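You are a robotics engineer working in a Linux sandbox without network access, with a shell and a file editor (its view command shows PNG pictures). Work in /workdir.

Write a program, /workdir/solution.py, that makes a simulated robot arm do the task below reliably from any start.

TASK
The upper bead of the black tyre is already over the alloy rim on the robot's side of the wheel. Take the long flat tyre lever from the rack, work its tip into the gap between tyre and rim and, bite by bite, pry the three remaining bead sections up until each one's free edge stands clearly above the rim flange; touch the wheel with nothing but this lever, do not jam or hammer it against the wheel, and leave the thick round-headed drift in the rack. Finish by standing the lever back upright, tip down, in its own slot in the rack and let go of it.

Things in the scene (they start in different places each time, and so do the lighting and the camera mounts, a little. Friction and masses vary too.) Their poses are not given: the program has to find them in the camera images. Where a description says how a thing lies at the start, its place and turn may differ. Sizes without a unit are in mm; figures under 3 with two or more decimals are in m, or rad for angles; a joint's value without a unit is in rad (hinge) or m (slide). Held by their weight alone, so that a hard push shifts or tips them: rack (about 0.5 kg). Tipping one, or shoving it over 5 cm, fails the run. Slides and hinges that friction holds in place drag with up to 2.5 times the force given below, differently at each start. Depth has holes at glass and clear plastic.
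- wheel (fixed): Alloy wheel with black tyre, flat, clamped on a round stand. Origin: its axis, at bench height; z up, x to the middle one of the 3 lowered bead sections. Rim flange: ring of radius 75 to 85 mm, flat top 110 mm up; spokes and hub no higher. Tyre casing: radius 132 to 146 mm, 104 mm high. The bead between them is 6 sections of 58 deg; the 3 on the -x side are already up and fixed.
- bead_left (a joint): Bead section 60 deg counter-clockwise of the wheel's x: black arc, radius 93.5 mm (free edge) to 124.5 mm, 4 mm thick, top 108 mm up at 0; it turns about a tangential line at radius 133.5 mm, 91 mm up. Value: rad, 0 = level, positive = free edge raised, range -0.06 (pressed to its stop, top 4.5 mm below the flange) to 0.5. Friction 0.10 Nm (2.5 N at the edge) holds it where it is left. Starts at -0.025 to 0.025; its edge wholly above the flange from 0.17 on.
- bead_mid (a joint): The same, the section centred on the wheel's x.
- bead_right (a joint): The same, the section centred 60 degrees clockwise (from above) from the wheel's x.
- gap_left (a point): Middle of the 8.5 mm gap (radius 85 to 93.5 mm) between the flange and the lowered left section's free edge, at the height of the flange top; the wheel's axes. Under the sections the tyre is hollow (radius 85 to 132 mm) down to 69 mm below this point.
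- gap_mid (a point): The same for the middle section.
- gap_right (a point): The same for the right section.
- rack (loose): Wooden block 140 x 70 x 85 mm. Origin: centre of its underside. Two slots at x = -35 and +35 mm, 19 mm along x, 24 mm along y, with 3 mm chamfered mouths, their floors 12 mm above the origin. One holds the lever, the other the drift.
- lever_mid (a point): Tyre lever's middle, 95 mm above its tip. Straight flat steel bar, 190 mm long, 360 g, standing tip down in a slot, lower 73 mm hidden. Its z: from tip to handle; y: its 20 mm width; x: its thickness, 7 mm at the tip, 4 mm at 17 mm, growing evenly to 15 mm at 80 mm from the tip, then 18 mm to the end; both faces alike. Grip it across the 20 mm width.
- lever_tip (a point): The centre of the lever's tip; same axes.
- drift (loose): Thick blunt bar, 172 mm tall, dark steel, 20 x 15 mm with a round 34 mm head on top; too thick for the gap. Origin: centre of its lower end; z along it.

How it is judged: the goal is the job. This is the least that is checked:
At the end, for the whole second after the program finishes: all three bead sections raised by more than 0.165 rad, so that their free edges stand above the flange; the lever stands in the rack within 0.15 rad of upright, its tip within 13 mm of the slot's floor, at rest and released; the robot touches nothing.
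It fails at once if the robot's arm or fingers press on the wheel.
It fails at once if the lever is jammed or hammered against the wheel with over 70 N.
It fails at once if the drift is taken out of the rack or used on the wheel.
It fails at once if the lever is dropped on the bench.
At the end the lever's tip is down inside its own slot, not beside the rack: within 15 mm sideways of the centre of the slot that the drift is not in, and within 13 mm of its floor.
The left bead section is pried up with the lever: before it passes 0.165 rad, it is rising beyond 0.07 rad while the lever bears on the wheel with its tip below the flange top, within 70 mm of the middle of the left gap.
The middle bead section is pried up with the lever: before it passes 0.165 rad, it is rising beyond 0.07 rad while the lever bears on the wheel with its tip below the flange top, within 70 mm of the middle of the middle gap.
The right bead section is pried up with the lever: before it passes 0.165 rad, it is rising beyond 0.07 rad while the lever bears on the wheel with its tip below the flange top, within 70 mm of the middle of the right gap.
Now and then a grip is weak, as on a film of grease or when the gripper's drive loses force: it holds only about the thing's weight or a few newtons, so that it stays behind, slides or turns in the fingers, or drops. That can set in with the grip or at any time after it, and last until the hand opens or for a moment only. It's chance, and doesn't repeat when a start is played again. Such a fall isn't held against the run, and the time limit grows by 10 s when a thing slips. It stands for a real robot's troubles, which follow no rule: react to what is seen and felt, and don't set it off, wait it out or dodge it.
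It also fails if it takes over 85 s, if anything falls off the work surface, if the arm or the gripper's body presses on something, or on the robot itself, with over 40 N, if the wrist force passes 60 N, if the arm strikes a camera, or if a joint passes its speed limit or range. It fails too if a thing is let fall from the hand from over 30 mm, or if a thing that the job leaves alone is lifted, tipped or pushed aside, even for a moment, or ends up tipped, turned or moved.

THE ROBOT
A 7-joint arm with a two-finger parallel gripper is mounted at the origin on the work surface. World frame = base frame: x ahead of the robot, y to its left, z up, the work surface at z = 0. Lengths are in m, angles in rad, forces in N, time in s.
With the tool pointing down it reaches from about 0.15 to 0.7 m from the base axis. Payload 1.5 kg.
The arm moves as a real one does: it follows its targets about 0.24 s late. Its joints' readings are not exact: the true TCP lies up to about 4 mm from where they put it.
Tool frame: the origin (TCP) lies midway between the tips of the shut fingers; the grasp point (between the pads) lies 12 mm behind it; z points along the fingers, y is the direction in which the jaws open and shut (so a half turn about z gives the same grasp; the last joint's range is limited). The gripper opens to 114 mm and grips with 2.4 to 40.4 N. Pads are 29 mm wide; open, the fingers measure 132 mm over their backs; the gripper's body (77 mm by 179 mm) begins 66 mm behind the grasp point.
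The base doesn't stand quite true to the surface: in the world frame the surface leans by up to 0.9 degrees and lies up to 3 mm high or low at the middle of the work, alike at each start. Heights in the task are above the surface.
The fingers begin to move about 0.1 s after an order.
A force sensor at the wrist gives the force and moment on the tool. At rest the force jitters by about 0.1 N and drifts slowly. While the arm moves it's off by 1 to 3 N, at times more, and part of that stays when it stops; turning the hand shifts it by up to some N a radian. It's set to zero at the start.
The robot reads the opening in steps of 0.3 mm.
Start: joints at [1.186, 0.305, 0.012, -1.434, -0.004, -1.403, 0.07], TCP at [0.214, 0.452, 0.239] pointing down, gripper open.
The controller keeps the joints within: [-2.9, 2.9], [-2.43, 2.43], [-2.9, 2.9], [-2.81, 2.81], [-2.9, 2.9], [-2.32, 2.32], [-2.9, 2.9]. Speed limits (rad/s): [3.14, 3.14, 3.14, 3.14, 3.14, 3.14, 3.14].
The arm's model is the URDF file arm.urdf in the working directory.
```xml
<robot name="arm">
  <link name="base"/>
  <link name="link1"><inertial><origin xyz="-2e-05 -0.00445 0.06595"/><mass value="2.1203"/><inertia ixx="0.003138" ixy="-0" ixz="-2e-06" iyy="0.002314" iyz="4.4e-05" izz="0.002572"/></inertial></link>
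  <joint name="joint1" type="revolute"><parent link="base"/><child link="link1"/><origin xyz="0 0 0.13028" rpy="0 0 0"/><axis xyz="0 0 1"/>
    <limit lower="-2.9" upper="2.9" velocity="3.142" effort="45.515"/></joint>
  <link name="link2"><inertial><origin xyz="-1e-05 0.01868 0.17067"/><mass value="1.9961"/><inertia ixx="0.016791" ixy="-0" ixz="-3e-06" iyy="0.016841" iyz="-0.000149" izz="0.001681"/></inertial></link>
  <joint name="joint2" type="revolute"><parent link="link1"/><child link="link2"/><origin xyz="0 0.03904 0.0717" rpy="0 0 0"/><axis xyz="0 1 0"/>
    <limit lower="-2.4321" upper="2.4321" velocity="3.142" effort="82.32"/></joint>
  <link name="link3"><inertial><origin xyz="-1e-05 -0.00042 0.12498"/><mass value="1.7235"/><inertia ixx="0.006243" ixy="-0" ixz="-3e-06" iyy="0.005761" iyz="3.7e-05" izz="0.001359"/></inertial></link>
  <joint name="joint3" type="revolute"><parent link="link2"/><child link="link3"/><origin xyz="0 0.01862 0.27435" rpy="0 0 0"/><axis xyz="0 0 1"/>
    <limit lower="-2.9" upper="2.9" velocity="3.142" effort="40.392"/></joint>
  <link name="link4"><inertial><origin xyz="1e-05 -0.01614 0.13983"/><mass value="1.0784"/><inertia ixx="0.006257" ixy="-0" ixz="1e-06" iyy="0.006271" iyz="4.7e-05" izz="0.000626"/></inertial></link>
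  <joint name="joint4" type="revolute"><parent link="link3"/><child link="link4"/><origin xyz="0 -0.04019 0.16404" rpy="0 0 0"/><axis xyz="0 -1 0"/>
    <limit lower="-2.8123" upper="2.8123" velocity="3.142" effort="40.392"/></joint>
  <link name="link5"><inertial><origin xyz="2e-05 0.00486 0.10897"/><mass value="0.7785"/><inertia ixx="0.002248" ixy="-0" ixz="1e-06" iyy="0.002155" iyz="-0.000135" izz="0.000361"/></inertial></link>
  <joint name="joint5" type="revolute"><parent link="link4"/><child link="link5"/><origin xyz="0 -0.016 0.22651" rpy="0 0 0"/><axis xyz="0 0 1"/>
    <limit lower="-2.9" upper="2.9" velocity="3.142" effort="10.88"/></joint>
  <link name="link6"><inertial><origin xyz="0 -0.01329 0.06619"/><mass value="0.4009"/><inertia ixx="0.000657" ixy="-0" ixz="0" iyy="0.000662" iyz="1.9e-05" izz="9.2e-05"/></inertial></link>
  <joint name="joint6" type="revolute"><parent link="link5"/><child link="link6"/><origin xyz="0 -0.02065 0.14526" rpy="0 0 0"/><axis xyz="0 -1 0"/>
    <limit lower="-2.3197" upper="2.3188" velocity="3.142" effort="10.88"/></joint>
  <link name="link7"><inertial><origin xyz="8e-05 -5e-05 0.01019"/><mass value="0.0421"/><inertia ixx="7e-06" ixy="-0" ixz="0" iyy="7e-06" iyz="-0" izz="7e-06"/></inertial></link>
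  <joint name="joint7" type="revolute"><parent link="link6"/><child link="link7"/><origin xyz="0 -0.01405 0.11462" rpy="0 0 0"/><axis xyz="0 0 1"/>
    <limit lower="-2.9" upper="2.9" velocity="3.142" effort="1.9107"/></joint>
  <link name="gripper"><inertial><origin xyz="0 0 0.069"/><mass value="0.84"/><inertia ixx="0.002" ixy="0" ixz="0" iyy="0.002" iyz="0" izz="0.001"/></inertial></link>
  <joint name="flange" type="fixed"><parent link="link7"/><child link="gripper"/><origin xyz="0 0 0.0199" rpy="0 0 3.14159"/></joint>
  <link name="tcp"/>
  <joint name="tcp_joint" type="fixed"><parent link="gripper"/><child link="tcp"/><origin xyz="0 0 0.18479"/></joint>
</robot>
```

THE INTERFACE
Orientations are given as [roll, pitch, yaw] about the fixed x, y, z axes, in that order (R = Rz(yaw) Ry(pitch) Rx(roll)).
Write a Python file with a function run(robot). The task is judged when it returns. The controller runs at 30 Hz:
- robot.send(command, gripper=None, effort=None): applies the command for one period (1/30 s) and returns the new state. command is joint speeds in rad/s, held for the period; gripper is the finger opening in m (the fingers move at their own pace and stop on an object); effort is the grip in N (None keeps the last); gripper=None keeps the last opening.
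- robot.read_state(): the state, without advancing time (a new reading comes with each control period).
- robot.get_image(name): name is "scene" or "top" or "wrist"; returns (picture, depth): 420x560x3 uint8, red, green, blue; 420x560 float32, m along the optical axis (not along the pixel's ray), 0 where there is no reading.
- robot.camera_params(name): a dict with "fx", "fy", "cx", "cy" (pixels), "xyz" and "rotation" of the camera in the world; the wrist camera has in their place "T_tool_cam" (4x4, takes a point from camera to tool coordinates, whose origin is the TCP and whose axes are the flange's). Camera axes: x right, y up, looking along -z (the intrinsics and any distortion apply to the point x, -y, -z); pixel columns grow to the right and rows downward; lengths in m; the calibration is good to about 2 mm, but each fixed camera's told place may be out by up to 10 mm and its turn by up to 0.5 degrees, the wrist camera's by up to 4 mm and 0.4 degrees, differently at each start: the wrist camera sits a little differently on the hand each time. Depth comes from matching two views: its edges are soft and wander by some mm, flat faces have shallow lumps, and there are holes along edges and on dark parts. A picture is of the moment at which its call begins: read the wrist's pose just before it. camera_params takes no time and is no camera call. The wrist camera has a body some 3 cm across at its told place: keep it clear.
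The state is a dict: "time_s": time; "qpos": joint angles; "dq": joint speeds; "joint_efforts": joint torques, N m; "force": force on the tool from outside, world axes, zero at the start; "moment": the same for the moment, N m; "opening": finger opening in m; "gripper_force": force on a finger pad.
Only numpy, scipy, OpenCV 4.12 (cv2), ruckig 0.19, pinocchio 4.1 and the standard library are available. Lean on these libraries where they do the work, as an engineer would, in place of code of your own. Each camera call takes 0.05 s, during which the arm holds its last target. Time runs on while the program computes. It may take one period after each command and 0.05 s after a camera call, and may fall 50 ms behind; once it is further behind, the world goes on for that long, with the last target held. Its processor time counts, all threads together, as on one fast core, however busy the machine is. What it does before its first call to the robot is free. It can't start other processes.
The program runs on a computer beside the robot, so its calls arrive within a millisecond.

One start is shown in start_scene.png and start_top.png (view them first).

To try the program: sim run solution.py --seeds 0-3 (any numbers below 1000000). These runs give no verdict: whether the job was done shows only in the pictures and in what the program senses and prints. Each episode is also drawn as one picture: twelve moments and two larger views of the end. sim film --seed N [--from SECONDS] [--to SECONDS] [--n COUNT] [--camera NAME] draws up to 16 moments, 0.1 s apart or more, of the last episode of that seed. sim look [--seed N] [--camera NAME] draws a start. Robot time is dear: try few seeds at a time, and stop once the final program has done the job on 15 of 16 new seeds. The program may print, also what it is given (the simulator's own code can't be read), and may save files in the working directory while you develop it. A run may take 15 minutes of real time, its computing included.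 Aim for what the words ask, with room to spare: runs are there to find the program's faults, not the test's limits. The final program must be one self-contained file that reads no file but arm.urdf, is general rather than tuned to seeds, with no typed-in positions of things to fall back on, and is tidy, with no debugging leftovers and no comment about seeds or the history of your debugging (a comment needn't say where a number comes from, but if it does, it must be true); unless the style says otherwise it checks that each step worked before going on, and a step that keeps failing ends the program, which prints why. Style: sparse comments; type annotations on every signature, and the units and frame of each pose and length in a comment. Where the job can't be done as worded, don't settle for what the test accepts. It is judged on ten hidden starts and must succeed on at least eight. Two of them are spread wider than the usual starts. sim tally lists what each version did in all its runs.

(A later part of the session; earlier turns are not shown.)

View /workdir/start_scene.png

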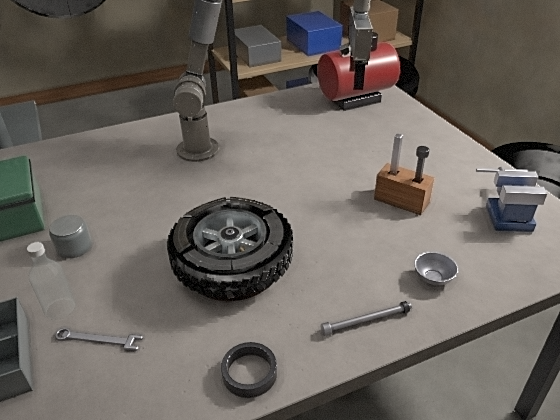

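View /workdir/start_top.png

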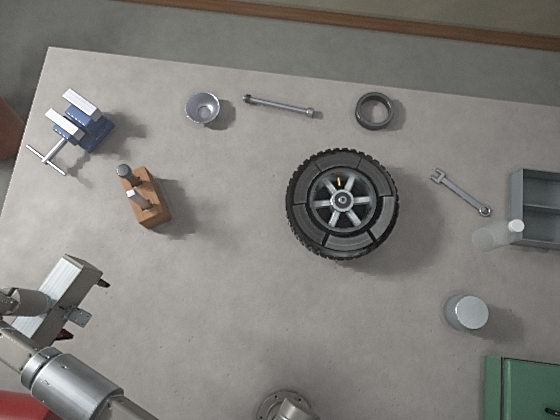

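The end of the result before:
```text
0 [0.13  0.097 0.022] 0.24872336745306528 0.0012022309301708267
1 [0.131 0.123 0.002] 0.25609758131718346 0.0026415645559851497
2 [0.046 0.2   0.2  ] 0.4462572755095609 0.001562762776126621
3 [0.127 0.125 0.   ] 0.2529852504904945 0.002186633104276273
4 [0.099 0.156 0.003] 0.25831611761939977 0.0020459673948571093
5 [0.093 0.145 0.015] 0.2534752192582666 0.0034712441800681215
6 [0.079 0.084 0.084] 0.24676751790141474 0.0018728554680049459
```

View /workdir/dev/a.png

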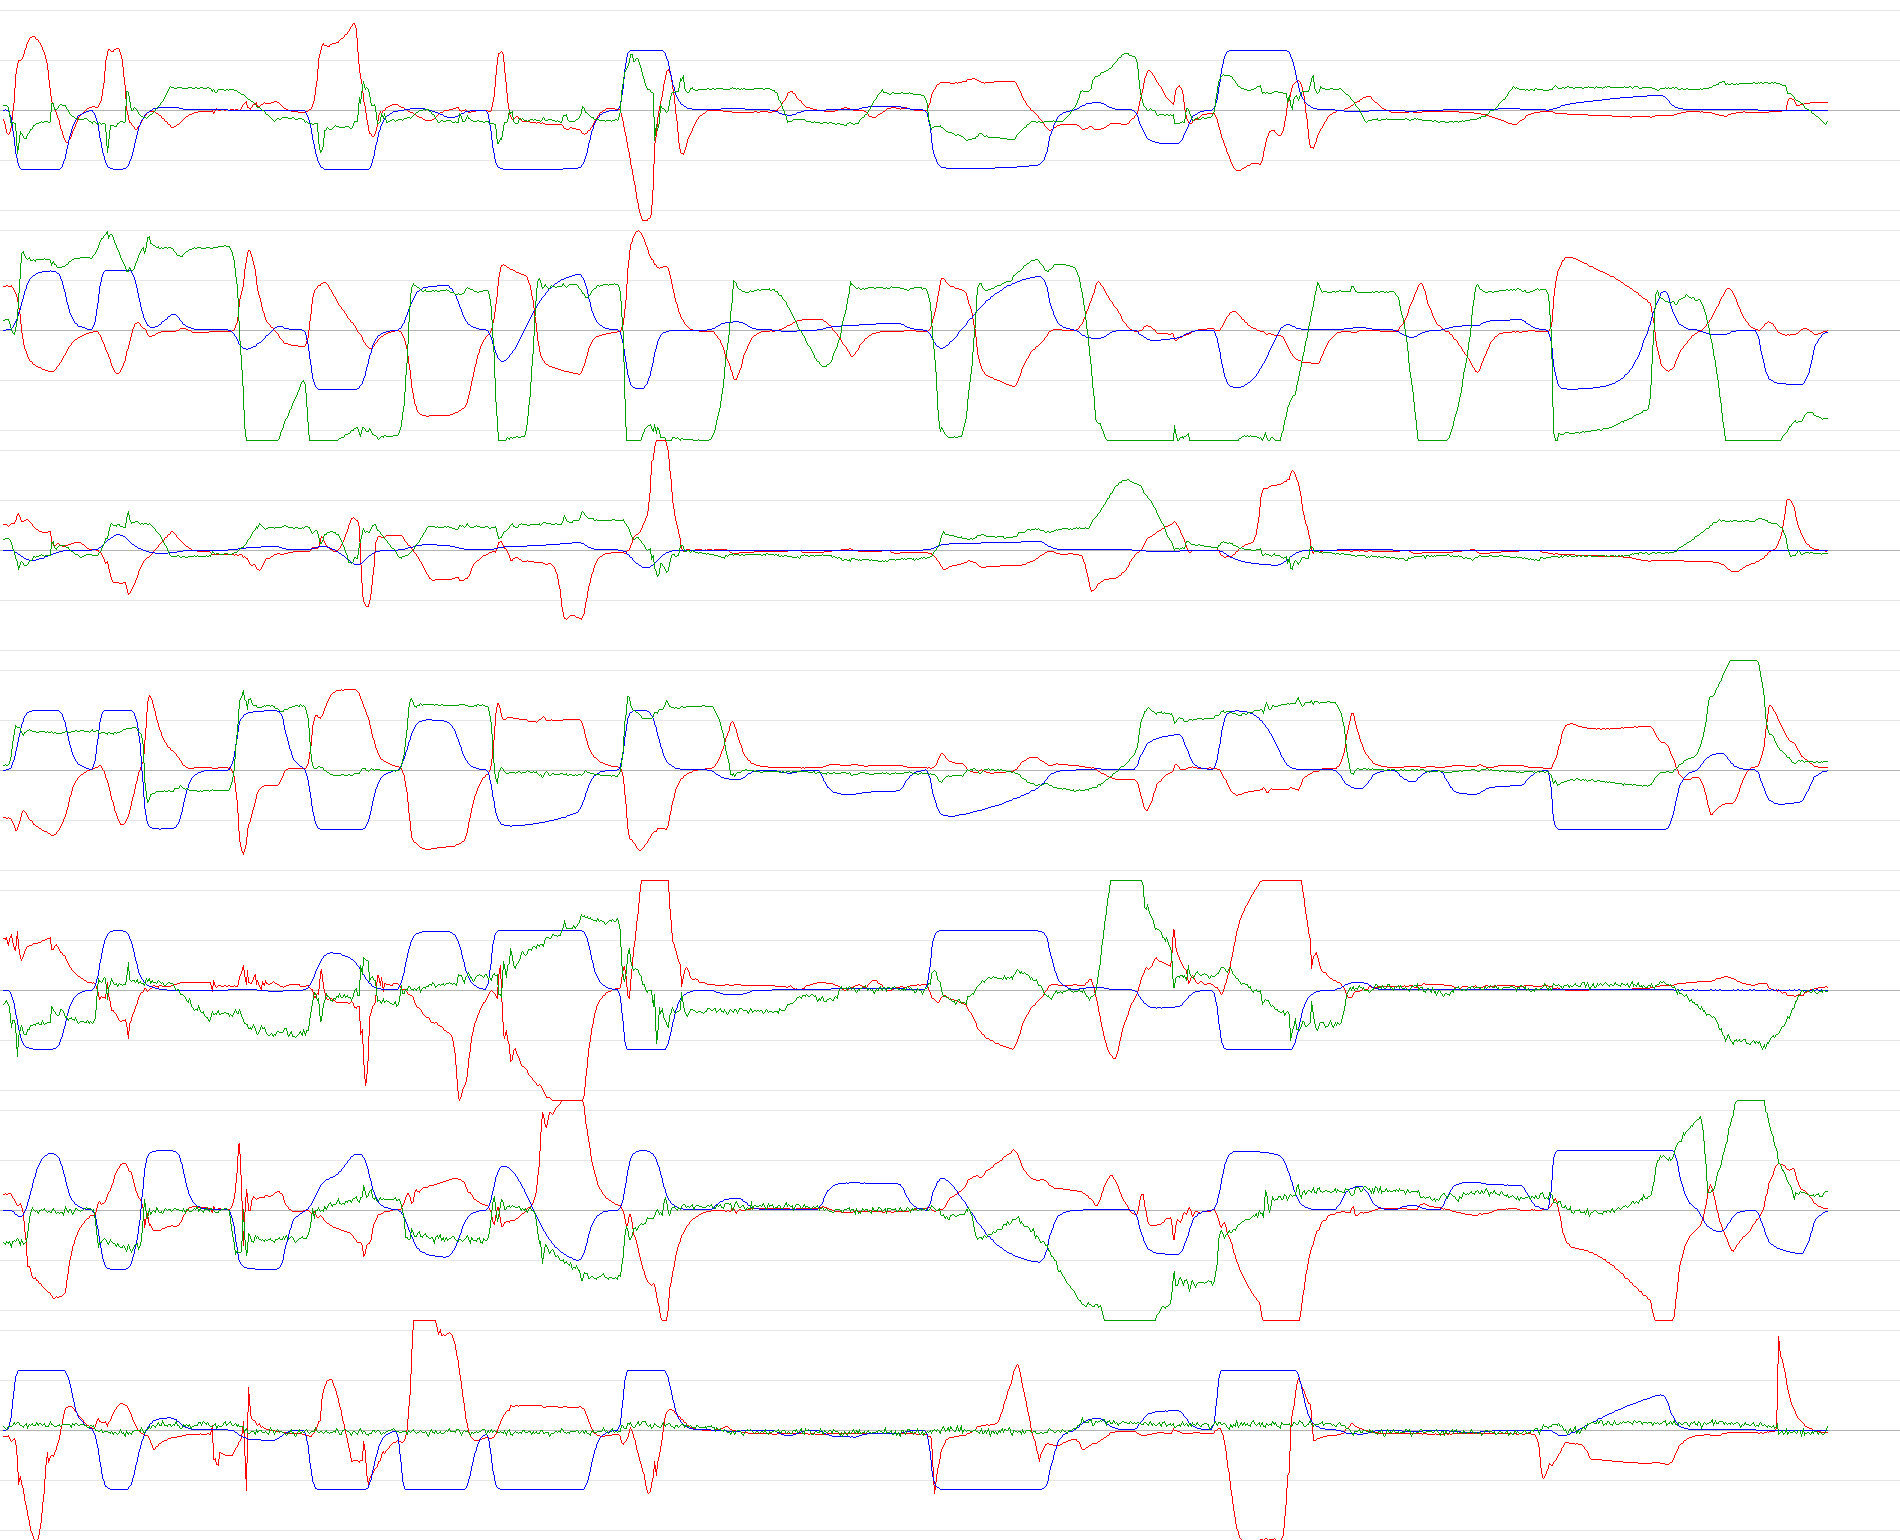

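```bash
cd /workdir; cat > dev/part_job.py <<'E'
# ---------------------------------------------------------------- the job

TOOL = np.eye(4)
GRIP_FORCE = 40.0
LEVER_WEIGHT = np.array([0.0, 0.0, -3.53])
HAND_MOMENT = 0.79  # N m at the sensor from the hand's own weight, with the hand level
ENTRY_TILT, PRY_TILT, PRY_TWIST = 0.09, 0.80, 0.30
ENTRY_DEPTH, PRY_DEPTH = 0.037, 0.044  # m of lever past the flange's edge
HOVER = 0.008  # m of tip above the flange
RAISED = 0.22  # rad, with a margin over the 0.17 at which the edge clears the flange


class Slip(Exception):
    """The lever is no longer held as it should be."""


def on_flange(site: Array, tilt: float, depth: float, clear: float, twist: float = 0.0) -> Array:
    """Lever pose, tilted to the hub, `depth` m past the flange's edge and `clear` m off it.

    `site` is the wheel's frame turned so that its x points at the bite.
    """
    reach = half_thickness(depth) * np.cos(twist) + LEVER_WIDTH / 2 * abs(np.sin(twist))
    return (site @ pose((FLANGE_RADIUS, 0, FLANGE_HEIGHT), pitch=-tilt)
            @ pose((reach + clear, 0, -depth), yaw=twist))


def plan_bite(wheel: Array, section: float) -> tuple[float, bool]:
    """Where to bite (rad from the wheel's x), and whether the pry stays near the arm's own plane.

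    Just off that plane the wrist would spin, so the bite is shifted into it or well away from it.
    """
    gap = wheel @ pose(yaw=section) @ pose((FLANGE_RADIUS, 0, 0))
    skew = wrap(yaw_of(gap) - np.arctan2(gap[1, 3], gap[0, 3]))
    if abs(skew) < 0.38:
        return section - np.clip(skew, -0.12, 0.12), True
    return section + np.sign(skew) * np.clip(0.55 - abs(skew), 0, 0.15), False


class Job:
    def __init__(self, robot: Any) -> None:
        self.arm = Arm(robot)
        self.wheel, self.rack = survey(self.arm.look("top"))
        self.slot = self.rack  # on the floor of the lever's slot, once it has been seen
        self.lean = 0.0  # rad, planned between hand and lever
        self.grip = grip_pose(0.0)  # lever in the tool frame, as last seen
        self.todo = dict(SECTIONS)
        self.wheel_seen = False
        self.tare = np.zeros(6)

    # ---- senses

    def wrench(self) -> Array:
        """Force and moment at the sensor, world axes, less the weights of hand and lever."""
        tool = self.arm.tool()
        balance = tool[:3, :3] @ (apply(self.grip, LEVER_BALANCE * UP) - SENSOR_POINT)
        moment = np.cross(balance, LEVER_WEIGHT) + HAND_MOMENT * np.cross(UP, tool[:3, 2])
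        return np.r_[self.arm.state["force"] - LEVER_WEIGHT, self.arm.state["moment"] - moment]

    def zero(self) -> None:
        samples = []
        for _ in range(4):
            self.arm.hold(DT)
            samples.append(self.wrench())
        self.tare = np.mean(samples, axis=0)

    def load(self, depth: float = 0.0) -> tuple[float, float]:
        """Contact force `depth` m from the tip, along the lever's x and z.

        The x part comes from the moment, which drifts far less than the force.
        """
        axes = (self.arm.tool() @ self.grip)[:3, :3]
        force, moment = (self.wrench() - self.tare).reshape(2, 3) @ axes
        arm = depth * UP - apply(inverse(self.grip), SENSOR_POINT)
        return (moment[1] + arm[0] * force[2]) / arm[2], force[2]

    def pushed(self, limit: float) -> Callable[[], bool]:
        return lambda: self.load()[1] > limit

    def see_grip(self) -> View:
        view = self.arm.look()
        grip = find_grip(view, self.grip)
        if grip is None:
            raise Slip("the lever is not in the hand")
        self.grip = grip
        return view

    def check_grip(self) -> View:
        view = self.see_grip()
        moved = inverse(grip_pose(self.lean)) @ self.grip
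        held_at = apply(inverse(self.grip), GRASP_POINT)
        if abs(moved[0, 2]) > 0.13 or abs(held_at[2] - LEVER_GRASP) > 0.012 or abs(held_at[0]) > 0.012:
            raise Slip("the lever has moved in the fingers")
        return view

    # ---- rack

    def choose_lean(self) -> float:
        """The least lean of the hand that reaches both the rack and the far side of the wheel."""
        outward = self.wheel @ pose(yaw=np.arctan2(self.wheel[1, 3], self.wheel[0, 3]))
        poses = (self.slot @ pose((0, 0, 0.1)), on_flange(outward, ENTRY_TILT, -0.03, 0))
        for lean in (0.0, 0.08, 0.16, 0.24):
            joints = [posture(place, grip_pose(lean)) for place in poses]
            if all(q is not None and q[3] < -0.7 for q in joints):
                return lean
        return 0.32

    def look_at_rack(self) -> Array:
        """Find the slot; returns the pose of the lever in it."""
        arm = self.arm
        arm.travel(self.rack @ pose((-0.04, 0, 0.265), np.pi, -0.3), TOOL)
        arm.settle()
        arm.camera_shift += finger_offset(arm.look(), arm.state["opening"])
        self.slot, lever = find_rack(arm.look(), self.rack)
        return lever

    def take_lever(self) -> None:
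        arm = self.arm
        lever = self.look_at_rack()
        self.lean = self.choose_lean()
        self.grip = grip_pose(self.lean)
        arm.hold(DT, gripper=0.05, effort=GRIP_FORCE)
        arm.travel(lever @ pose((0, 0, 0.075)), self.grip)
        self.zero()
        if not arm.line(lever, self.grip, 0.1, self.pushed(10)):
            arm.line(lever @ pose((0, 0, 0.075)), self.grip, 0.1)
            raise Slip("the fingers ran into something at the rack")
        arm.settle()
        arm.hold(0.55, gripper=0.0)
        arm.line(self.slot @ pose((0, 0, 0.04)), self.grip, 0.08)
        arm.hold(0.2)
        self.check_grip()
        arm.line(self.slot @ pose((0, 0, 0.092)), self.grip, 0.15)

    def beside_rack(self) -> Array:
        """A point (m) that leads the tip round the drift, on the wheel's side of the rack."""
        side = np.sign(apply(inverse(self.slot), self.wheel[:3, 3])[1])
        return apply(self.slot, np.array([0, side * 0.09, 0.17]))

    def stand_lever(self) -> None:
        arm = self.arm
        mouth = RACK_HEIGHT - SLOT_FLOOR
        above = self.slot @ pose((0, 0, mouth + 0.015))
        tip = (arm.aim() @ self.grip)[:3, 3]
        if np.linalg.norm(tip[:2] - self.slot[:2, 3]) > 0.03:
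            arm.travel(above, self.grip, [tip + 0.07 * UP, self.beside_rack()])
        for shift in ((0, 0), (0, 0.004), (0, -0.004), (0.006, 0), (-0.006, 0)):
            arm.settle()
            self.see_grip()
            slot = self.slot @ pose((*shift, 0))
            arm.line(slot @ pose((0, 0, mouth + 0.006)), self.grip, 0.06)
            self.zero()
            if (arm.line(slot @ pose((0, 0, mouth - 0.015)), self.grip, 0.03, self.pushed(5))
                    and arm.line(slot @ pose((0, 0, 0.004)), self.grip, 0.07, self.pushed(7))):
                arm.line(slot @ pose((0, 0, -0.001)), self.grip, 0.015, self.pushed(3))
            arm.settle()
            if apply(inverse(slot), (arm.tool() @ self.grip)[:3, 3])[2] < 0.008:
                break
            arm.line(above, self.grip, 0.08)
        else:
            raise Failure("the lever does not go into its slot")
        arm.hold(0.5, gripper=0.05)
        arm.line(pose(0.085 * UP) @ arm.aim(), TOOL, 0.15)

    # ---- wheel

    def look_at_wheel(self) -> None:
        arm = self.arm
        over = pose((*self.wheel[:2, 3], 0.16), yaw=np.arctan2(self.wheel[1, 3], self.wheel[0, 3]))
        arm.travel(over, self.grip, [self.beside_rack()])
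        arm.settle()
        view = self.check_grip()
        if not self.wheel_seen:
            self.wheel = find_wheel_turn(view, fit_flange(view, find_bench(view) @ self.wheel, True))
            self.wheel_seen = True

    def sight(self, bite: float) -> tuple[View, Array]:
        """Measure lever and flange in one picture, so that the camera's own errors cancel."""
        self.arm.settle()
        view = self.check_grip()
        self.wheel = fit_flange(view, self.wheel, True)
        return view, self.wheel @ pose(yaw=bite)

    def insert(self, bite: float) -> Array:
        """Dip the tip just outside the flange, draw it in to the flange's side and slide it down."""
        arm = self.arm
        for dip, outside in ((0.0013, 0.0012), (0.0025, 0.0020), (0.0015, 0.0002), (0.0035, 0.0030)):
            _, site = self.sight(bite)
            self.zero()
            inside = -0.0012
            steps = (arm.line(on_flange(site, ENTRY_TILT, dip, outside), self.grip, 0.025, self.pushed(5)),
                     arm.hold(0.4))
            if steps[0] and self.load()[1] < 5:
                arm.line(on_flange(site, ENTRY_TILT, dip, inside), self.grip, 0.01)
                arm.hold(0.2)
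                if (arm.line(on_flange(site, ENTRY_TILT, 0.012, inside), self.grip, 0.015, self.pushed(5))
                        and arm.line(on_flange(site, ENTRY_TILT, ENTRY_DEPTH, inside), self.grip, 0.035,
                                     self.pushed(9))):
                    return site
            print("the tip did not enter the gap; trying again")
            arm.line(on_flange(site, ENTRY_TILT, -HOVER, 0.001), self.grip, 0.04)
        raise Failure("the tip does not go into the gap")

    def pry(self, site: Array, planar: bool, twist: float) -> None:
        """Lever the bead up over the flange's edge, twist for the last few mm, and stand the lever up."""
        arm = self.arm
        pivot = pose(PRY_DEPTH * UP)
        held = self.grip @ pivot
        twist *= np.sign(arm.target[6]) or 1.0
        clear, stroke = -0.0012, 0.0

        def place(s: float, off: float) -> Array:
            tilt = np.interp(s, [0, 0.85], [ENTRY_TILT, PRY_TILT])
            depth = np.interp(s, [0.4, 0.8], [ENTRY_DEPTH, PRY_DEPTH])
            return on_flange(site, tilt, depth, off, np.interp(s, [0.7, 1], [0, twist])) @ pivot

        def lever_up(s: float) -> Array:
            nonlocal clear, stroke
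            stroke = s
            clear = np.clip(clear + 0.0008 * (self.load(PRY_DEPTH)[0] - 1.5) * DT, -0.006, 0.004)
            return place(s, clear)

        def overloaded() -> bool:
            across, along = self.load(PRY_DEPTH)
            return abs(across) > 9 or abs(along) > 20

        if arm.trace(lever_up, held, 2.8, overloaded, planar):
            arm.hold(0.3)
        arm.trace(lambda s: place(stroke * (1 - s), clear + s * (0.001 - clear)), held, 1.6, None, planar)
        arm.line(on_flange(site, ENTRY_TILT, -HOVER, 0.002), self.grip, 0.09)

    def raise_section(self, name: str) -> None:
        section = SECTIONS[name]
        bite, planar = plan_bite(self.wheel, section)
        hover = on_flange(self.wheel @ pose(yaw=bite), ENTRY_TILT, -HOVER, 0.0012)
        self.arm.travel(hover, self.grip, [hover[:3, 3] + 0.012 * UP])
        for twist in (PRY_TWIST, PRY_TWIST + 0.1, PRY_TWIST + 0.2):
            self.pry(self.insert(bite), planar, twist)
            view, _ = self.sight(bite)
            angle = bead_angle(view, self.wheel, section)
            if angle is not None and angle > RAISED:
                print(f"{name} section raised to {angle:.2f} rad")
                return
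            print(f"{name} section is not clearly up yet")
        raise Failure(f"the {name} section does not come up")

    def work(self) -> None:
        self.take_lever()
        self.look_at_wheel()
        for name in SECTIONS:
            self.raise_section(name)
        self.stand_lever()
        self.look_at_rack()


def run(robot: Any) -> None:
    try:
        Job(robot).work()
        print("done")
    except (Failure, Slip) as why:
        print(f"stopped: {why}")
E
cat > dev/build.sh <<'E'
cd /workdir; cat dev/part_head.py dev/part_vision.py dev/part_arm.py dev/part_job.py > solution.py
cat solution.py dev/harness.py > dev/traced.py
E
cat > dev/harness.py <<'E'


# ======== development tracing (not part of the solution)
import pickle, os, time as _time
np.set_printoptions(precision=1,suppress=True,linewidth=200)
LOG=[];PICS=[];TAG=[''];JOB=[None]
def _wrapm(cls,name,say=False):
    f=getattr(cls,name)
    def g(self,*a,**k):
        JOB[0]=self;old=TAG[0];TAG[0]=name
        if say: print(f"  [{self.arm.state['time_s']:.1f}] {name}")
        try: return f(self,*a,**k)
        finally: TAG[0]=old
    setattr(cls,name,g)
for _n in ('take_lever','look_at_wheel','raise_section','stand_lever','recover','pick_up','reseat'):
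    if hasattr(Job,_n): _wrapm(Job,_n,True)
for _n in ('insert','pry'): _wrapm(Job,_n)
_sg=Job.see_grip
def _see(self):
    old=self.grip;v=_sg(self);m=inverse(old)@self.grip;h=apply(inverse(self.grip),GRASP_POINT)-apply(inverse(old),GRASP_POINT)
    if abs(m[0,2])>.012 or np.abs(h).max()>.002: print(f"  [{self.arm.state['time_s']:.1f}] grip moved: {np.degrees(np.arcsin(m[0,2])):.1f} deg, {h*1e3} mm (lean {self.lean})")
    return v
Job.see_grip=_see
class Spy:
    def __init__(s,r): s.r=r;s.low=False;s.st=r.read_state()
    def __getattr__(s,n): return getattr(s.r,n)
    def send(s,v,**k):
        st=s.st=s.r.send(v,**k);j=JOB[0]
        if j: LOG.append((TAG[0],j.arm.target.copy(),st,j.grip,j.wheel,j.tare))
        low=st['opening']<.021 and st['gripper_force']<30
        if low!=s.low and TAG[0]!='take_lever': print(f"  [{st['time_s']:.2f}] pad force {st['gripper_force']:.1f} opening {st['opening']*1e3:.1f}")
        s.low=low
        return st
    def get_image(s,n):
        st=s.r.read_state();im,dep=s.r.get_image(n);PICS.append(dict(name=n,tag=TAG[0],im=im,dep=dep,p=s.r.camera_params(n),q=st['qpos'],t=st['time_s']));return im,dep
_run=run
def run(robot):
    try: _run(Spy(robot))
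    finally:
        t=robot.read_state()['time_s'];w=JOB[0].wheel;f=f"/workdir/dev/log_{w[0,3]*1e3:.0f}_{w[1,3]*1e3:.0f}.pkl"
        print(f"  end {t:.1f} s, wheel yaw {np.degrees(yaw_of(w)):.0f}, slot {JOB[0].slot[:2,3]*1e3} yaw {np.degrees(yaw_of(JOB[0].slot)):.0f} lean {JOB[0].lean}",f[9:])
        pickle.dump((LOG,PICS),open(f,'wb'))
E
sh dev/build.sh; sim run dev/traced.py --seeds 0-2
```

```text
seed 0: ran (67.63 s, 0.16 s of it while the program computed)
  peaks (forces smoothed over 0.04 s; joint_speed as a share of its limit): {'wrist_N': 5.52, 'joint_speed': 0.43}
  printed:
      [0.0] take_lever
      [6.8] look_at_wheel
      [8.7] grip moved: -0.1 deg, [0.2 0.  2.5] mm (lean 0.08)
      [8.7] raise_section
    left section raised to 0.25 rad
      [21.3] raise_section
    middle section raised to 0.24 rad
      [33.8] raise_section
    right section is not clearly up yet
    right section raised to 0.25 rad
      [56.9] stand_lever
    done
      end 66.3 s, wheel yaw 18, slot [599.2 358.8] yaw -4 lean 0.08 dev/log_578_-0.pkl
seed 1: ran (67.26 s, 0.12 s of it while the program computed)
  peaks (forces smoothed over 0.04 s; joint_speed as a share of its limit): {'wrist_N': 6.73, 'joint_speed': 0.43}
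  printed:
      [0.0] take_lever
      [6.7] look_at_wheel
      [8.7] raise_section
      [21.1] grip moved: 1.5 deg, [ 0.9 -0.   0.3] mm (lean 0.0)
    left section is not clearly up yet
      [32.0] grip moved: 1.3 deg, [0.8 0.  0.7] mm (lean 0.0)
    left section raised to 0.25 rad
      [32.0] raise_section
    middle section raised to 0.25 rad
      [44.4] raise_section
      [56.7] grip moved: -0.7 deg, [ 0.4 -0.   0.4] mm (lean 0.0)
    right section raised to 0.22 rad
      [56.7] stand_lever
    done
      end 65.9 s, wheel yaw 9, slot [498.2 342. ] yaw 14 lean 0.0 dev/log_462_28.pkl
seed 2: ran (57.41 s, 0.07 s of it while the program computed)
  peaks (forces smoothed over 0.04 s; joint_speed as a share of its limit): {'wrist_N': 8.49, 'joint_speed': 0.44}
  printed:
      [0.0] take_lever
      [6.8] look_at_wheel
      [9.2] raise_section
    left section raised to 0.25 rad
      [21.8] raise_section
    middle section raised to 0.25 rad
      [34.3] raise_section
    right section raised to 0.23 rad
      [46.7] stand_lever
    done
      end 56.0 s, wheel yaw 9, slot [608.6 363.4] yaw -22 lean 0.16 dev/log_559_-67.pkl
seed 0 drawn, picture: /workdir/pics/film_13_0.png
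seed 1 drawn, picture: /workdir/pics/film_13_1.png
seed 2 drawn, picture: /workdir/pics/film_13_2.png
3 run
```

View /workdir/pics/film_13_1.png

```bash
cd /workdir; cat > dev/s6.py <<'E'
import sys; sys.path.insert(0,'.')
from solution import *
import pickle,types
np.set_printoptions(precision=2,suppress=True,linewidth=200)
log,pics=pickle.load(open(sys.argv[1],'rb'));t0,t1=map(float,sys.argv[2:4]);n=int(sys.argv[4])
j=Job.__new__(Job);j.arm=Arm.__new__(Arm)
for i,(tag,q,s,g,W,tare) in enumerate(log):
    if t0<s['time_s']<t1 and i%n==0:
        j.arm.state=s;j.grip=g;j.tare=tare;o=''
        for X in (fk(q),fk(s['qpos'])):
            L=inverse(W)@X@g;c=apply(L,.04*UP);L=pose(yaw=-np.arctan2(c[1],c[0]))@L;p=apply(inverse(L),np.array([.085,0,.11]))
            e=np.degrees(Rotation.from_matrix(L[:3,:3]).as_euler('YXZ'))
            o+=f"| tilt {-e[0]:5.1f} roll {e[1]:5.1f} tw {e[2]:5.1f} d {p[2]*1e3:5.1f} c {(-p[0]-half_thickness(p[2]))*1e3:5.1f} "
        w=(j.wrench()-tare).reshape(2,3)@(fk(s['qpos'])@g)[:3,:3]
        print(f"{s['time_s']:.2f} {tag[:6]:6s}",o,np.array(j.load(.04)),w[1],round(s['gripper_force']))
E
python3 dev/s6.py dev/log_462_28.pkl 11 21.2 6;echo;  python3 dev/s6.py dev/log_578_-0.pkl 40 46.2 6
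```

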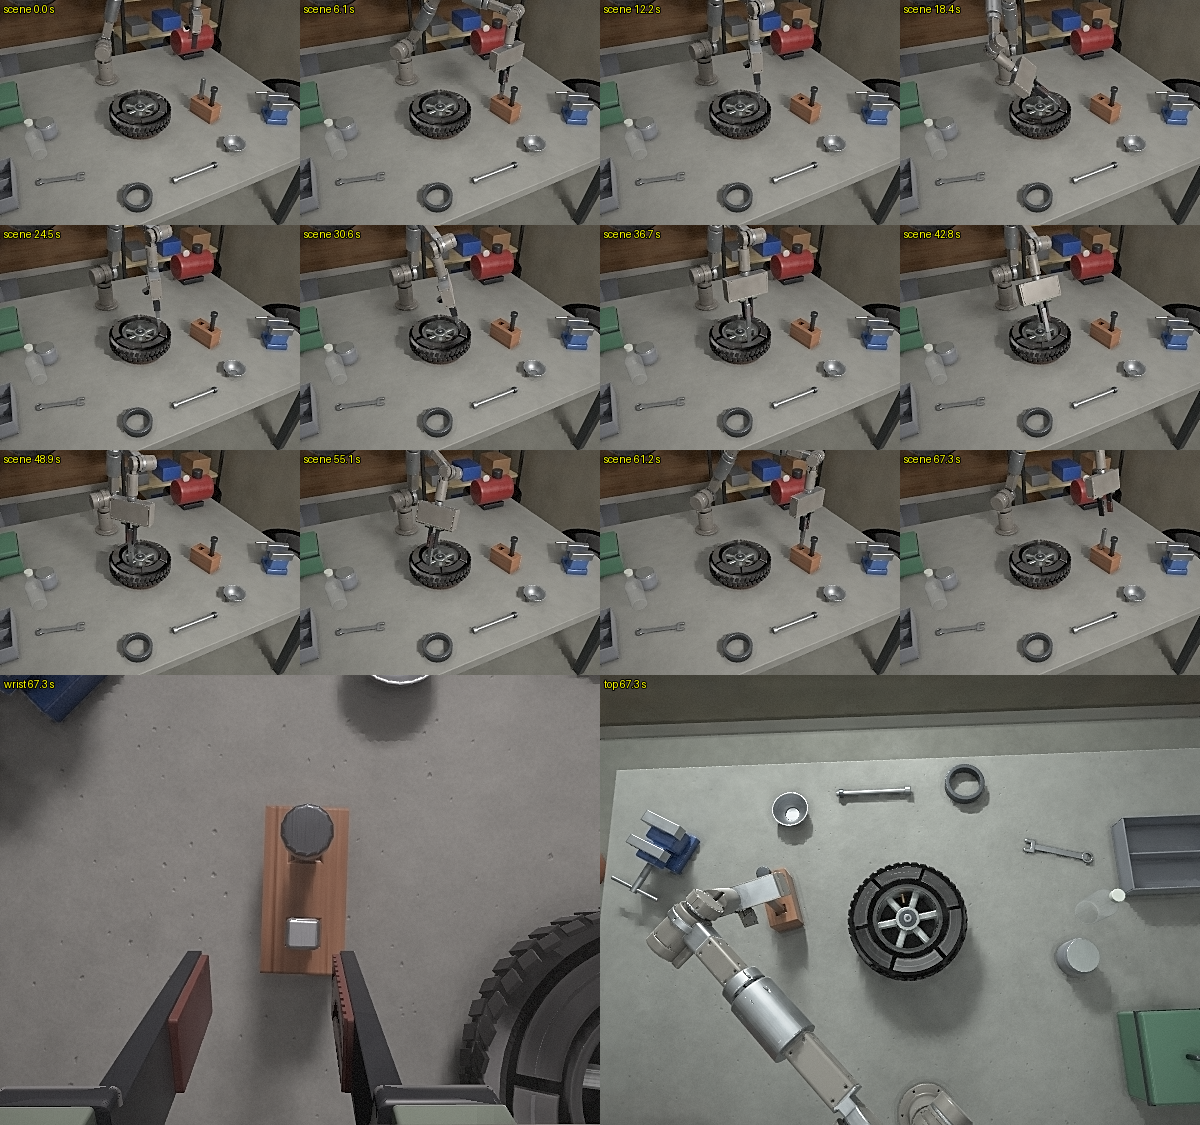

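```text
11.19 insert | tilt   5.2 roll  -0.0 tw  -0.0 d   0.2 c   1.1 | tilt   5.3 roll  -0.0 tw  -0.0 d  -4.8 c   0.9  [0.02 0.51] [ 0.   -0.01 -0.01] 40
11.39 insert | tilt   5.2 roll  -0.0 tw  -0.0 d   1.3 c   1.2 | tilt   5.2 roll   0.0 tw   0.1 d  -0.8 c   0.7  [-0.06 -0.22] [-0.01  0.02 -0.02] 40
11.59 insert | tilt   5.2 roll  -0.0 tw  -0.0 d   1.3 c   1.2 | tilt   5.2 roll   0.0 tw   0.1 d   0.8 c   0.9  [-0.    0.09] [-0.01  0.    0.  ] 40
11.79 insert | tilt   5.2 roll  -0.0 tw  -0.0 d   1.3 c   1.2 | tilt   5.2 roll   0.0 tw   0.1 d   1.1 c   1.2  [ 0.   -0.04] [-0. -0.  0.] 40
11.99 insert | tilt   5.2 roll  -0.0 tw  -0.0 d   1.3 c   0.7 | tilt   5.2 roll  -0.0 tw   0.1 d   1.2 c   1.3  [-0.03  0.09] [ 0.01  0.01 -0.01] 40
12.19 insert | tilt   5.2 roll  -0.0 tw  -0.0 d   1.3 c  -0.7 | tilt   5.2 roll   0.0 tw  -0.1 d   1.5 c   1.1  [-0.05  0.19] [ 0.    0.01 -0.  ] 40
12.39 insert | tilt   5.2 roll  -0.0 tw  -0.0 d   1.3 c  -1.2 | tilt   5.1 roll   0.0 tw  -0.3 d   2.1 c   0.3  [-0.04  0.14] [-0.01  0.01  0.01] 40
12.59 insert | tilt   5.2 roll  -0.0 tw  -0.0 d   1.3 c  -1.2 | tilt   5.1 roll   0.1 tw  -0.1 d   2.4 c  -0.6  [0.01 0.4 ] [ 0.   -0.    0.01] 40
12.79 insert | tilt   5.2 roll  -0.0 tw  -0.0 d   2.2 c  -1.2 | tilt   5.1 roll   0.1 tw  -0.0 d   2.4 c  -1.1  [0.01 0.47] [ 0.   -0.   -0.01] 40
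12.99 insert | tilt   5.2 roll  -0.0 tw  -0.0 d   5.0 c  -1.2 | tilt   5.1 roll   0.1 tw   0.1 d   3.0 c  -1.2  [-0.03  0.44] [ 0.    0.01 -0.  ] 40
13.19 insert | tilt   5.2 roll  -0.0 tw  -0.0 d   8.0 c  -1.2 | tilt   5.2 roll   0.0 tw   0.1 d   4.8 c  -1.2  [-0.03  0.31] [-0.    0.01  0.01] 40
13.39 insert | tilt   5.2 roll  -0.0 tw  -0.0 d  10.9 c  -1.2 | tilt   5.2 roll  -0.1 tw   0.1 d   7.0 c  -1.0  [-0.03  0.09] [ 0.01  0.01 -0.  ] 40
13.59 insert | tilt   5.2 roll  -0.0 tw  -0.0 d  12.0 c  -1.2 | tilt   5.3 roll  -0.1 tw   0.1 d   9.0 c  -0.9  [-0.01  0.02] [ 0.02  0.   -0.01] 40
13.79 insert | tilt   5.2 roll  -0.0 tw  -0.0 d  13.2 c  -1.0 | tilt   5.3 roll  -0.1 tw   0.2 d  10.0 c  -0.8  [-0.07 -0.12] [-0.    0.02 -0.  ] 40
13.99 insert | tilt   5.2 roll  -0.0 tw  -0.0 d  19.6 c  -0.6 | tilt   5.3 roll  -0.1 tw   0.2 d  12.6 c  -0.7  [-0.04  0.27] [-0.01  0.01 -0.  ] 40
14.19 insert | tilt   5.2 roll  -0.0 tw  -0.0 d  26.5 c  -0.8 | tilt   5.2 roll   0.0 tw   0.3 d  18.6 c  -1.0  [-0.03  1.01] [-0.01  0.01 -0.  ] 40
14.39 insert | tilt   5.2 roll  -0.0 tw  -0.0 d  33.5 c  -1.1 | tilt   5.2 roll   0.0 tw   0.3 d  25.5 c  -1.2  [0.01 0.43] [ 0.   -0.    0.01] 40
14.59 insert | tilt   5.2 roll  -0.0 tw  -0.0 d  37.0 c  -1.2 | tilt   5.2 roll   0.0 tw   0.1 d  32.3 c  -1.1  [-0.03 -0.28] [ 0.01  0.01 -0.01] 40
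14.79 pry    | tilt   5.5 roll  -0.0 tw   0.0 d  37.0 c  -1.4 | tilt   5.2 roll   0.0 tw   0.1 d  35.9 c  -1.3  [-0.24  0.17] [0.01 0.06 0.  ] 40
14.99 pry    | tilt   8.3 roll  -0.0 tw  -0.0 d  37.0 c  -1.7 | tilt   5.6 roll   0.1 tw  -0.2 d  38.4 c  -0.8  [-0.41  1.34] [-0.03  0.11 -0.  ] 40
15.19 pry    | tilt  11.7 roll  -0.0 tw  -0.0 d  37.0 c  -1.9 | tilt   8.0 roll   0.2 tw  -0.2 d  39.2 c  -1.1  [ 0.17 -1.37] [-0.13 -0.05  0.01] 40
15.39 pry    | tilt  15.1 roll  -0.0 tw  -0.0 d  37.0 c  -2.1 | tilt  11.2 roll   0.1 tw  -0.2 d  39.1 c  -1.2  [ 0.18 -1.31] [-0.15 -0.05  0.02] 40
15.59 pry    | tilt  18.5 roll  -0.0 tw  -0.0 d  37.0 c  -2.3 | tilt  14.6 roll   0.0 tw  -0.1 d  39.0 c  -1.3  [ 0.51 -1.7 ] [-0.15 -0.14  0.01] 40
15.79 pry    | tilt  22.0 roll  -0.0 tw  -0.0 d  37.0 c  -2.4 | tilt  17.9 roll  -0.0 tw   0.1 d  38.9 c  -1.4  [ 0.92 -1.68] [-0.13 -0.25 -0.  ] 40
15.99 pry    | tilt  25.4 roll  -0.0 tw  -0.0 d  37.4 c  -2.5 | tilt  21.3 roll  -0.0 tw   0.2 d  38.8 c  -1.5  [ 1.48 -0.67] [-0.09 -0.4  -0.01] 40
16.19 pry    | tilt  28.8 roll  -0.0 tw  -0.0 d  38.6 c  -2.5 | tilt  24.6 roll   0.0 tw   0.3 d  38.7 c  -2.6  [1.58 0.84] [-0.04 -0.43  0.01] 40
16.39 pry    | tilt  32.2 roll  -0.0 tw  -0.0 d  39.9 c  -2.5 | tilt  28.0 roll   0.0 tw   0.4 d  38.6 c  -3.0  [1.57 2.03] [-0.   -0.42 -0.01] 40
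16.59 pry    | tilt  35.6 roll  -0.0 tw  -0.0 d  41.1 c  -2.5 | tilt  31.3 roll  -0.1 tw   0.5 d  38.5 c  -2.8  [0.94 1.  ] [ 0.04 -0.25 -0.01] 40
16.79 pry    | tilt  39.1 roll  -0.0 tw  -0.5 d  42.4 c  -2.5 | tilt  34.7 roll  -0.1 tw   0.6 d  38.6 c  -3.0  [1.7 3.1] [ 0.23 -0.46 -0.02] 40
16.99 pry    | tilt  42.5 roll  -0.0 tw  -4.6 d  43.6 c  -1.7 | tilt  38.0 roll   0.0 tw  -0.1 d  38.8 c  -4.5  [1.67 5.04] [ 0.41 -0.45  0.03] 40
17.19 pry    | tilt  45.8 roll  -0.0 tw  -8.7 d  44.0 c  -1.0 | tilt  41.3 roll   0.1 tw  -3.2 d  39.2 c  -5.4  [1.62 2.87] [ 0.48 -0.44  0.09] 40
17.39 pry    | tilt  45.8 roll  -0.0 tw -12.8 d  44.0 c  -0.4 | tilt  44.2 roll   0.5 tw  -6.7 d  40.3 c  -5.0  [1.12 4.02] [ 0.51 -0.3   0.1 ] 40
17.59 pry    | tilt  45.8 roll  -0.0 tw -16.4 d  44.0 c  -0.1 | tilt  45.3 roll   0.9 tw -10.7 d  41.1 c  -3.5  [0.83 7.16] [ 0.53 -0.22  0.11] 40
17.79 pry    | tilt  45.8 roll  -0.0 tw -17.2 d  44.0 c  -0.1 | tilt  45.5 roll   1.0 tw -14.1 d  41.5 c  -2.2  [0.91 8.14] [ 0.39 -0.24  0.11] 40
17.99 pry    | tilt  45.8 roll  -0.0 tw -17.2 d  44.0 c  -0.1 | tilt  45.7 roll   1.2 tw -15.3 d  42.9 c  -1.7  [1.01 2.95] [-0.31 -0.27  0.1 ] 40
18.19 pry    | tilt  45.8 roll  -0.0 tw -16.5 d  44.0 c  -0.1 | tilt  45.7 roll   1.1 tw -15.7 d  43.0 c  -1.5  [0.92 2.89] [-0.69 -0.25  0.09] 40
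18.39 pry    | tilt  45.8 roll  -0.0 tw -10.6 d  44.0 c  -0.5 | tilt  45.7 roll   0.9 tw -15.0 d  43.2 c  -1.2  [0.48 1.51] [-0.9  -0.13  0.06] 40
18.59 pry    | tilt  41.5 roll  -0.0 tw  -3.5 d  43.3 c  -1.2 | tilt  45.7 roll  -0.3 tw -12.0 d  44.9 c  -0.5  [1.11 1.43] [-0.49 -0.3   0.03] 40
18.79 pry    | tilt  35.6 roll  -0.0 tw  -0.0 d  41.1 c  -1.3 | tilt  42.0 roll  -1.8 tw  -8.2 d  47.7 c  -2.9  [1.18 0.68] [-0.22 -0.32  0.02] 40
18.99 pry    | tilt  29.6 roll  -0.0 tw  -0.0 d  38.9 c  -0.9 | tilt  36.3 roll  -2.6 tw  -7.2 d  49.2 c  -1.9  [ 0.04 -0.68] [ 0.02 -0.01 -0.01] 40
19.19 pry    | tilt  23.6 roll  -0.0 tw  -0.0 d  37.0 c  -0.4 | tilt  30.3 roll  -2.2 tw  -7.3 d  47.5 c  -1.6  [-0.02  0.07] [ 0.    0.01 -0.01] 40
19.39 pry    | tilt  17.6 roll  -0.0 tw  -0.0 d  37.0 c   0.0 | tilt  24.3 roll  -1.5 tw  -7.8 d  45.7 c  -0.8  [-0.07 -0.18] [-0.04  0.02 -0.01] 40
19.59 pry    | tilt  11.6 roll  -0.0 tw  -0.0 d  37.0 c   0.5 | tilt  18.4 roll  -1.0 tw  -8.7 d  42.7 c   0.6  [-0.18  0.25] [-0.02  0.05  0.  ] 40
19.79 pry    | tilt   6.2 roll  -0.0 tw  -0.0 d  37.0 c   0.9 | tilt  12.3 roll  -0.1 tw  -8.7 d  42.1 c   0.6  [-0.39  0.41] [-0.01  0.11 -0.01] 40
19.99 pry    | tilt   5.2 roll  -0.0 tw   0.0 d  37.0 c   1.0 | tilt   7.4 roll   0.6 tw  -8.5 d  41.8 c   2.0  [-0.48  0.08] [-0.04  0.13 -0.  ] 40
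20.19 pry    | tilt   5.2 roll  -0.0 tw  -0.0 d  31.7 c   1.5 | tilt   5.8 roll   0.5 tw  -5.8 d  39.9 c   6.2  [0.22 0.45] [ 0.07 -0.06 -0.  ] 40
20.39 pry    | tilt   5.2 roll  -0.0 tw  -0.0 d  14.5 c   2.9 | tilt   5.3 roll   0.3 tw  -1.9 d  33.1 c   3.0  [ 0.54 -0.1 ] [ 0.   -0.14  0.  ] 40
20.59 pry    | tilt   5.2 roll  -0.0 tw  -0.0 d  -2.7 c   1.9 | tilt   5.2 roll   0.2 tw  -0.1 d  18.6 c   3.6  [ 0.53 -0.2 ] [ 0.   -0.14  0.  ] 40
20.79 pry    | tilt   5.2 roll  -0.0 tw  -0.0 d  -8.0 c   2.0 | tilt   5.2 roll   0.0 tw   0.1 d   1.1 c   2.9  [0.6  0.83] [ 0.01 -0.16  0.  ] 40
20.99 raise_ | tilt   5.2 roll  -0.0 tw  -0.0 d  -8.0 c   2.0 | tilt   5.1 roll   0.1 tw  -0.3 d  -6.4 c   0.7  [0.04 0.01] [-0.06 -0.01  0.  ] 40

40.03 pry    | tilt  10.6 roll   0.0 tw  -0.0 d  37.0 c  -1.5 | tilt   6.9 roll  -0.1 tw   1.0 d  40.3 c  -1.1  [ 0.9  -0.07] [ 0.09 -0.24  0.01] 40
40.23 pry    | tilt  14.0 roll   0.0 tw  -0.0 d  37.0 c  -1.5 | tilt  10.0 roll  -0.1 tw   1.1 d  40.4 c  -1.4  [ 1.57 -0.53] [ 0.12 -0.42 -0.  ] 40
40.43 pry    | tilt  17.4 roll   0.0 tw  -0.0 d  37.0 c  -1.5 | tilt  13.4 roll  -0.0 tw   1.2 d  40.4 c  -1.6  [ 1.83 -0.99] [ 0.16 -0.48  0.01] 40
40.63 pry    | tilt  20.8 roll   0.0 tw  -0.0 d  37.0 c  -1.4 | tilt  16.8 roll   0.0 tw   1.2 d  40.2 c  -1.7  [ 1.88 -0.37] [ 0.17 -0.51 -0.01] 40
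40.83 pry    | tilt  24.2 roll   0.0 tw  -0.0 d  37.0 c  -1.4 | tilt  20.2 roll   0.1 tw   1.3 d  40.0 c  -1.8  [ 1.79 -0.19] [ 0.14 -0.48 -0.01] 40
41.03 pry    | tilt  27.7 roll   0.0 tw  -0.0 d  38.2 c  -1.3 | tilt  23.6 roll   0.2 tw   1.4 d  39.9 c  -1.9  [1.61 0.2 ] [ 0.14 -0.44 -0.01] 40
41.23 pry    | tilt  31.1 roll   0.0 tw  -0.0 d  39.5 c  -1.3 | tilt  27.0 roll   0.3 tw   1.4 d  40.1 c  -1.9  [1.05 2.73] [-0.02 -0.32 -0.04] 40
41.43 pry    | tilt  34.5 roll   0.0 tw  -0.0 d  40.7 c  -1.5 | tilt  30.5 roll   0.4 tw   1.4 d  40.5 c  -1.9  [0.45 4.31] [-0.2  -0.19 -0.04] 40
41.63 pry    | tilt  37.9 roll   0.0 tw   0.0 d  42.0 c  -1.6 | tilt  33.9 roll   0.4 tw   1.2 d  41.8 c  -2.1  [0.58 4.53] [-0.2  -0.22 -0.04] 40
41.83 pry    | tilt  41.3 roll   0.0 tw   3.2 d  43.2 c  -1.2 | tilt  37.3 roll   0.5 tw   1.4 d  42.6 c  -2.1  [0.46 5.32] [-0.32 -0.2  -0.06] 40
42.03 pry    | tilt  44.8 roll   0.0 tw   7.3 d  44.0 c  -0.8 | tilt  40.6 roll   0.7 tw   3.2 d  42.8 c  -1.9  [-0.89  3.47] [-0.44  0.19 -0.12] 40
42.23 pry    | tilt  45.8 roll   0.0 tw  11.4 d  44.0 c  -0.5 | tilt  43.8 roll  -0.1 tw   5.6 d  43.2 c  -2.1  [0.03 3.13] [-0.27 -0.05 -0.13] 40
42.43 pry    | tilt  45.8 roll   0.0 tw  15.4 d  44.0 c  -0.2 | tilt  45.2 roll  -0.2 tw   9.7 d  43.3 c  -1.5  [-0.56  3.12] [-0.18  0.11 -0.12] 40
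42.63 pry    | tilt  45.8 roll   0.0 tw  17.2 d  44.0 c  -0.4 | tilt  45.6 roll  -0.5 tw  13.8 d  43.4 c  -1.0  [-0.7   2.57] [ 0.03  0.15 -0.12] 40
42.83 pry    | tilt  45.8 roll   0.0 tw  17.2 d  44.0 c  -0.4 | tilt  45.8 roll  -0.6 tw  15.9 d  43.4 c  -0.8  [-0.29  2.53] [ 0.08  0.04 -0.11] 40
43.03 pry    | tilt  45.8 roll   0.0 tw  17.1 d  44.0 c  -0.4 | tilt  45.8 roll  -0.6 tw  16.4 d  43.3 c  -0.8  [-0.05  2.69] [ 0.12 -0.03 -0.11] 40
43.23 pry    | tilt  45.8 roll   0.0 tw  13.0 d  44.0 c  -0.7 | tilt  45.8 roll  -0.6 tw  16.2 d  43.3 c  -0.9  [0.02 2.75] [ 0.11 -0.05 -0.09] 40
43.43 pry    | tilt  43.5 roll   0.0 tw   5.8 d  44.0 c  -1.2 | tilt  45.8 roll   0.1 tw  13.5 d  44.1 c  -1.2  [1.02 1.89] [ 0.19 -0.3  -0.05] 40
43.63 pry    | tilt  37.6 roll   0.0 tw   0.0 d  41.8 c  -1.7 | tilt  43.5 roll   1.5 tw   9.3 d  46.3 c  -1.9  [2.54 1.81] [ 0.15 -0.72 -0.07] 40
43.83 pry    | tilt  31.6 roll   0.0 tw  -0.0 d  39.7 c  -1.2 | tilt  38.2 roll   2.6 tw   6.7 d  48.2 c  -1.6  [1.9  1.46] [ 0.11 -0.54 -0.05] 40
44.03 pry    | tilt  25.6 roll   0.0 tw  -0.0 d  37.5 c  -0.7 | tilt  32.3 roll   2.6 tw   6.6 d  45.8 c  -1.0  [0.82 1.11] [ 0.04 -0.24 -0.05] 40
44.23 pry    | tilt  19.6 roll   0.0 tw  -0.0 d  37.0 c  -0.2 | tilt  26.2 roll   2.5 tw   8.2 d  42.2 c  -0.6  [0.37 0.99] [-0.02 -0.11 -0.04] 40
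44.43 pry    | tilt  13.6 roll   0.0 tw  -0.0 d  37.0 c   0.3 | tilt  20.2 roll   1.5 tw   8.2 d  41.1 c  -0.4  [0.6  0.87] [-0.03 -0.17 -0.02] 40
44.63 pry    | tilt   7.7 roll   0.0 tw  -0.0 d  37.0 c   0.8 | tilt  14.2 roll   0.6 tw   8.0 d  40.7 c  -0.2  [ 0.68 -0.42] [-0.05 -0.18 -0.02] 40
44.83 pry    | tilt   5.2 roll   0.0 tw  -0.0 d  37.0 c   1.0 | tilt   8.5 roll  -0.2 tw   7.4 d  40.5 c  -0.0  [ 0.44 -0.16] [-0.01 -0.12 -0.  ] 40
45.03 pry    | tilt   5.2 roll   0.0 tw   0.0 d  35.3 c   1.2 | tilt   5.6 roll  -0.4 tw   6.3 d  40.1 c   0.1  [0.15 0.56] [-0.07 -0.05 -0.  ] 40
45.23 pry    | tilt   5.2 roll   0.0 tw   0.0 d  20.5 c   2.7 | tilt   5.1 roll  -0.2 tw   2.2 d  35.4 c  -0.0  [-0.05 -0.16] [ 0.03  0.02 -0.  ] 40
45.43 pry    | tilt   5.2 roll   0.0 tw   0.0 d   2.5 c   2.0 | tilt   4.9 roll  -0.2 tw   1.1 d  25.3 c   1.6  [ 0.15 -0.93] [ 0.01 -0.03  0.01] 40
45.63 pry    | tilt   5.2 roll   0.0 tw   0.0 d  -7.8 c   2.0 | tilt   5.0 roll  -0.1 tw   0.8 d   7.5 c   2.8  [ 0.06 -0.02] [-0.   -0.02 -0.  ] 40
45.83 raise_ | tilt   5.2 roll   0.0 tw   0.0 d  -8.0 c   2.0 | tilt   5.1 roll   0.0 tw   0.2 d  -4.8 c   2.4  [-0.04  0.26] [0.02 0.01 0.01] 40
46.08 insert | tilt   5.2 roll   0.0 tw   0.0 d  -7.9 c   2.1 | tilt   5.2 roll   0.0 tw   0.1 d  -7.4 c   2.0  [-0.02 -0.06] [ 0.02  0.01 -0.  ] 40
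```

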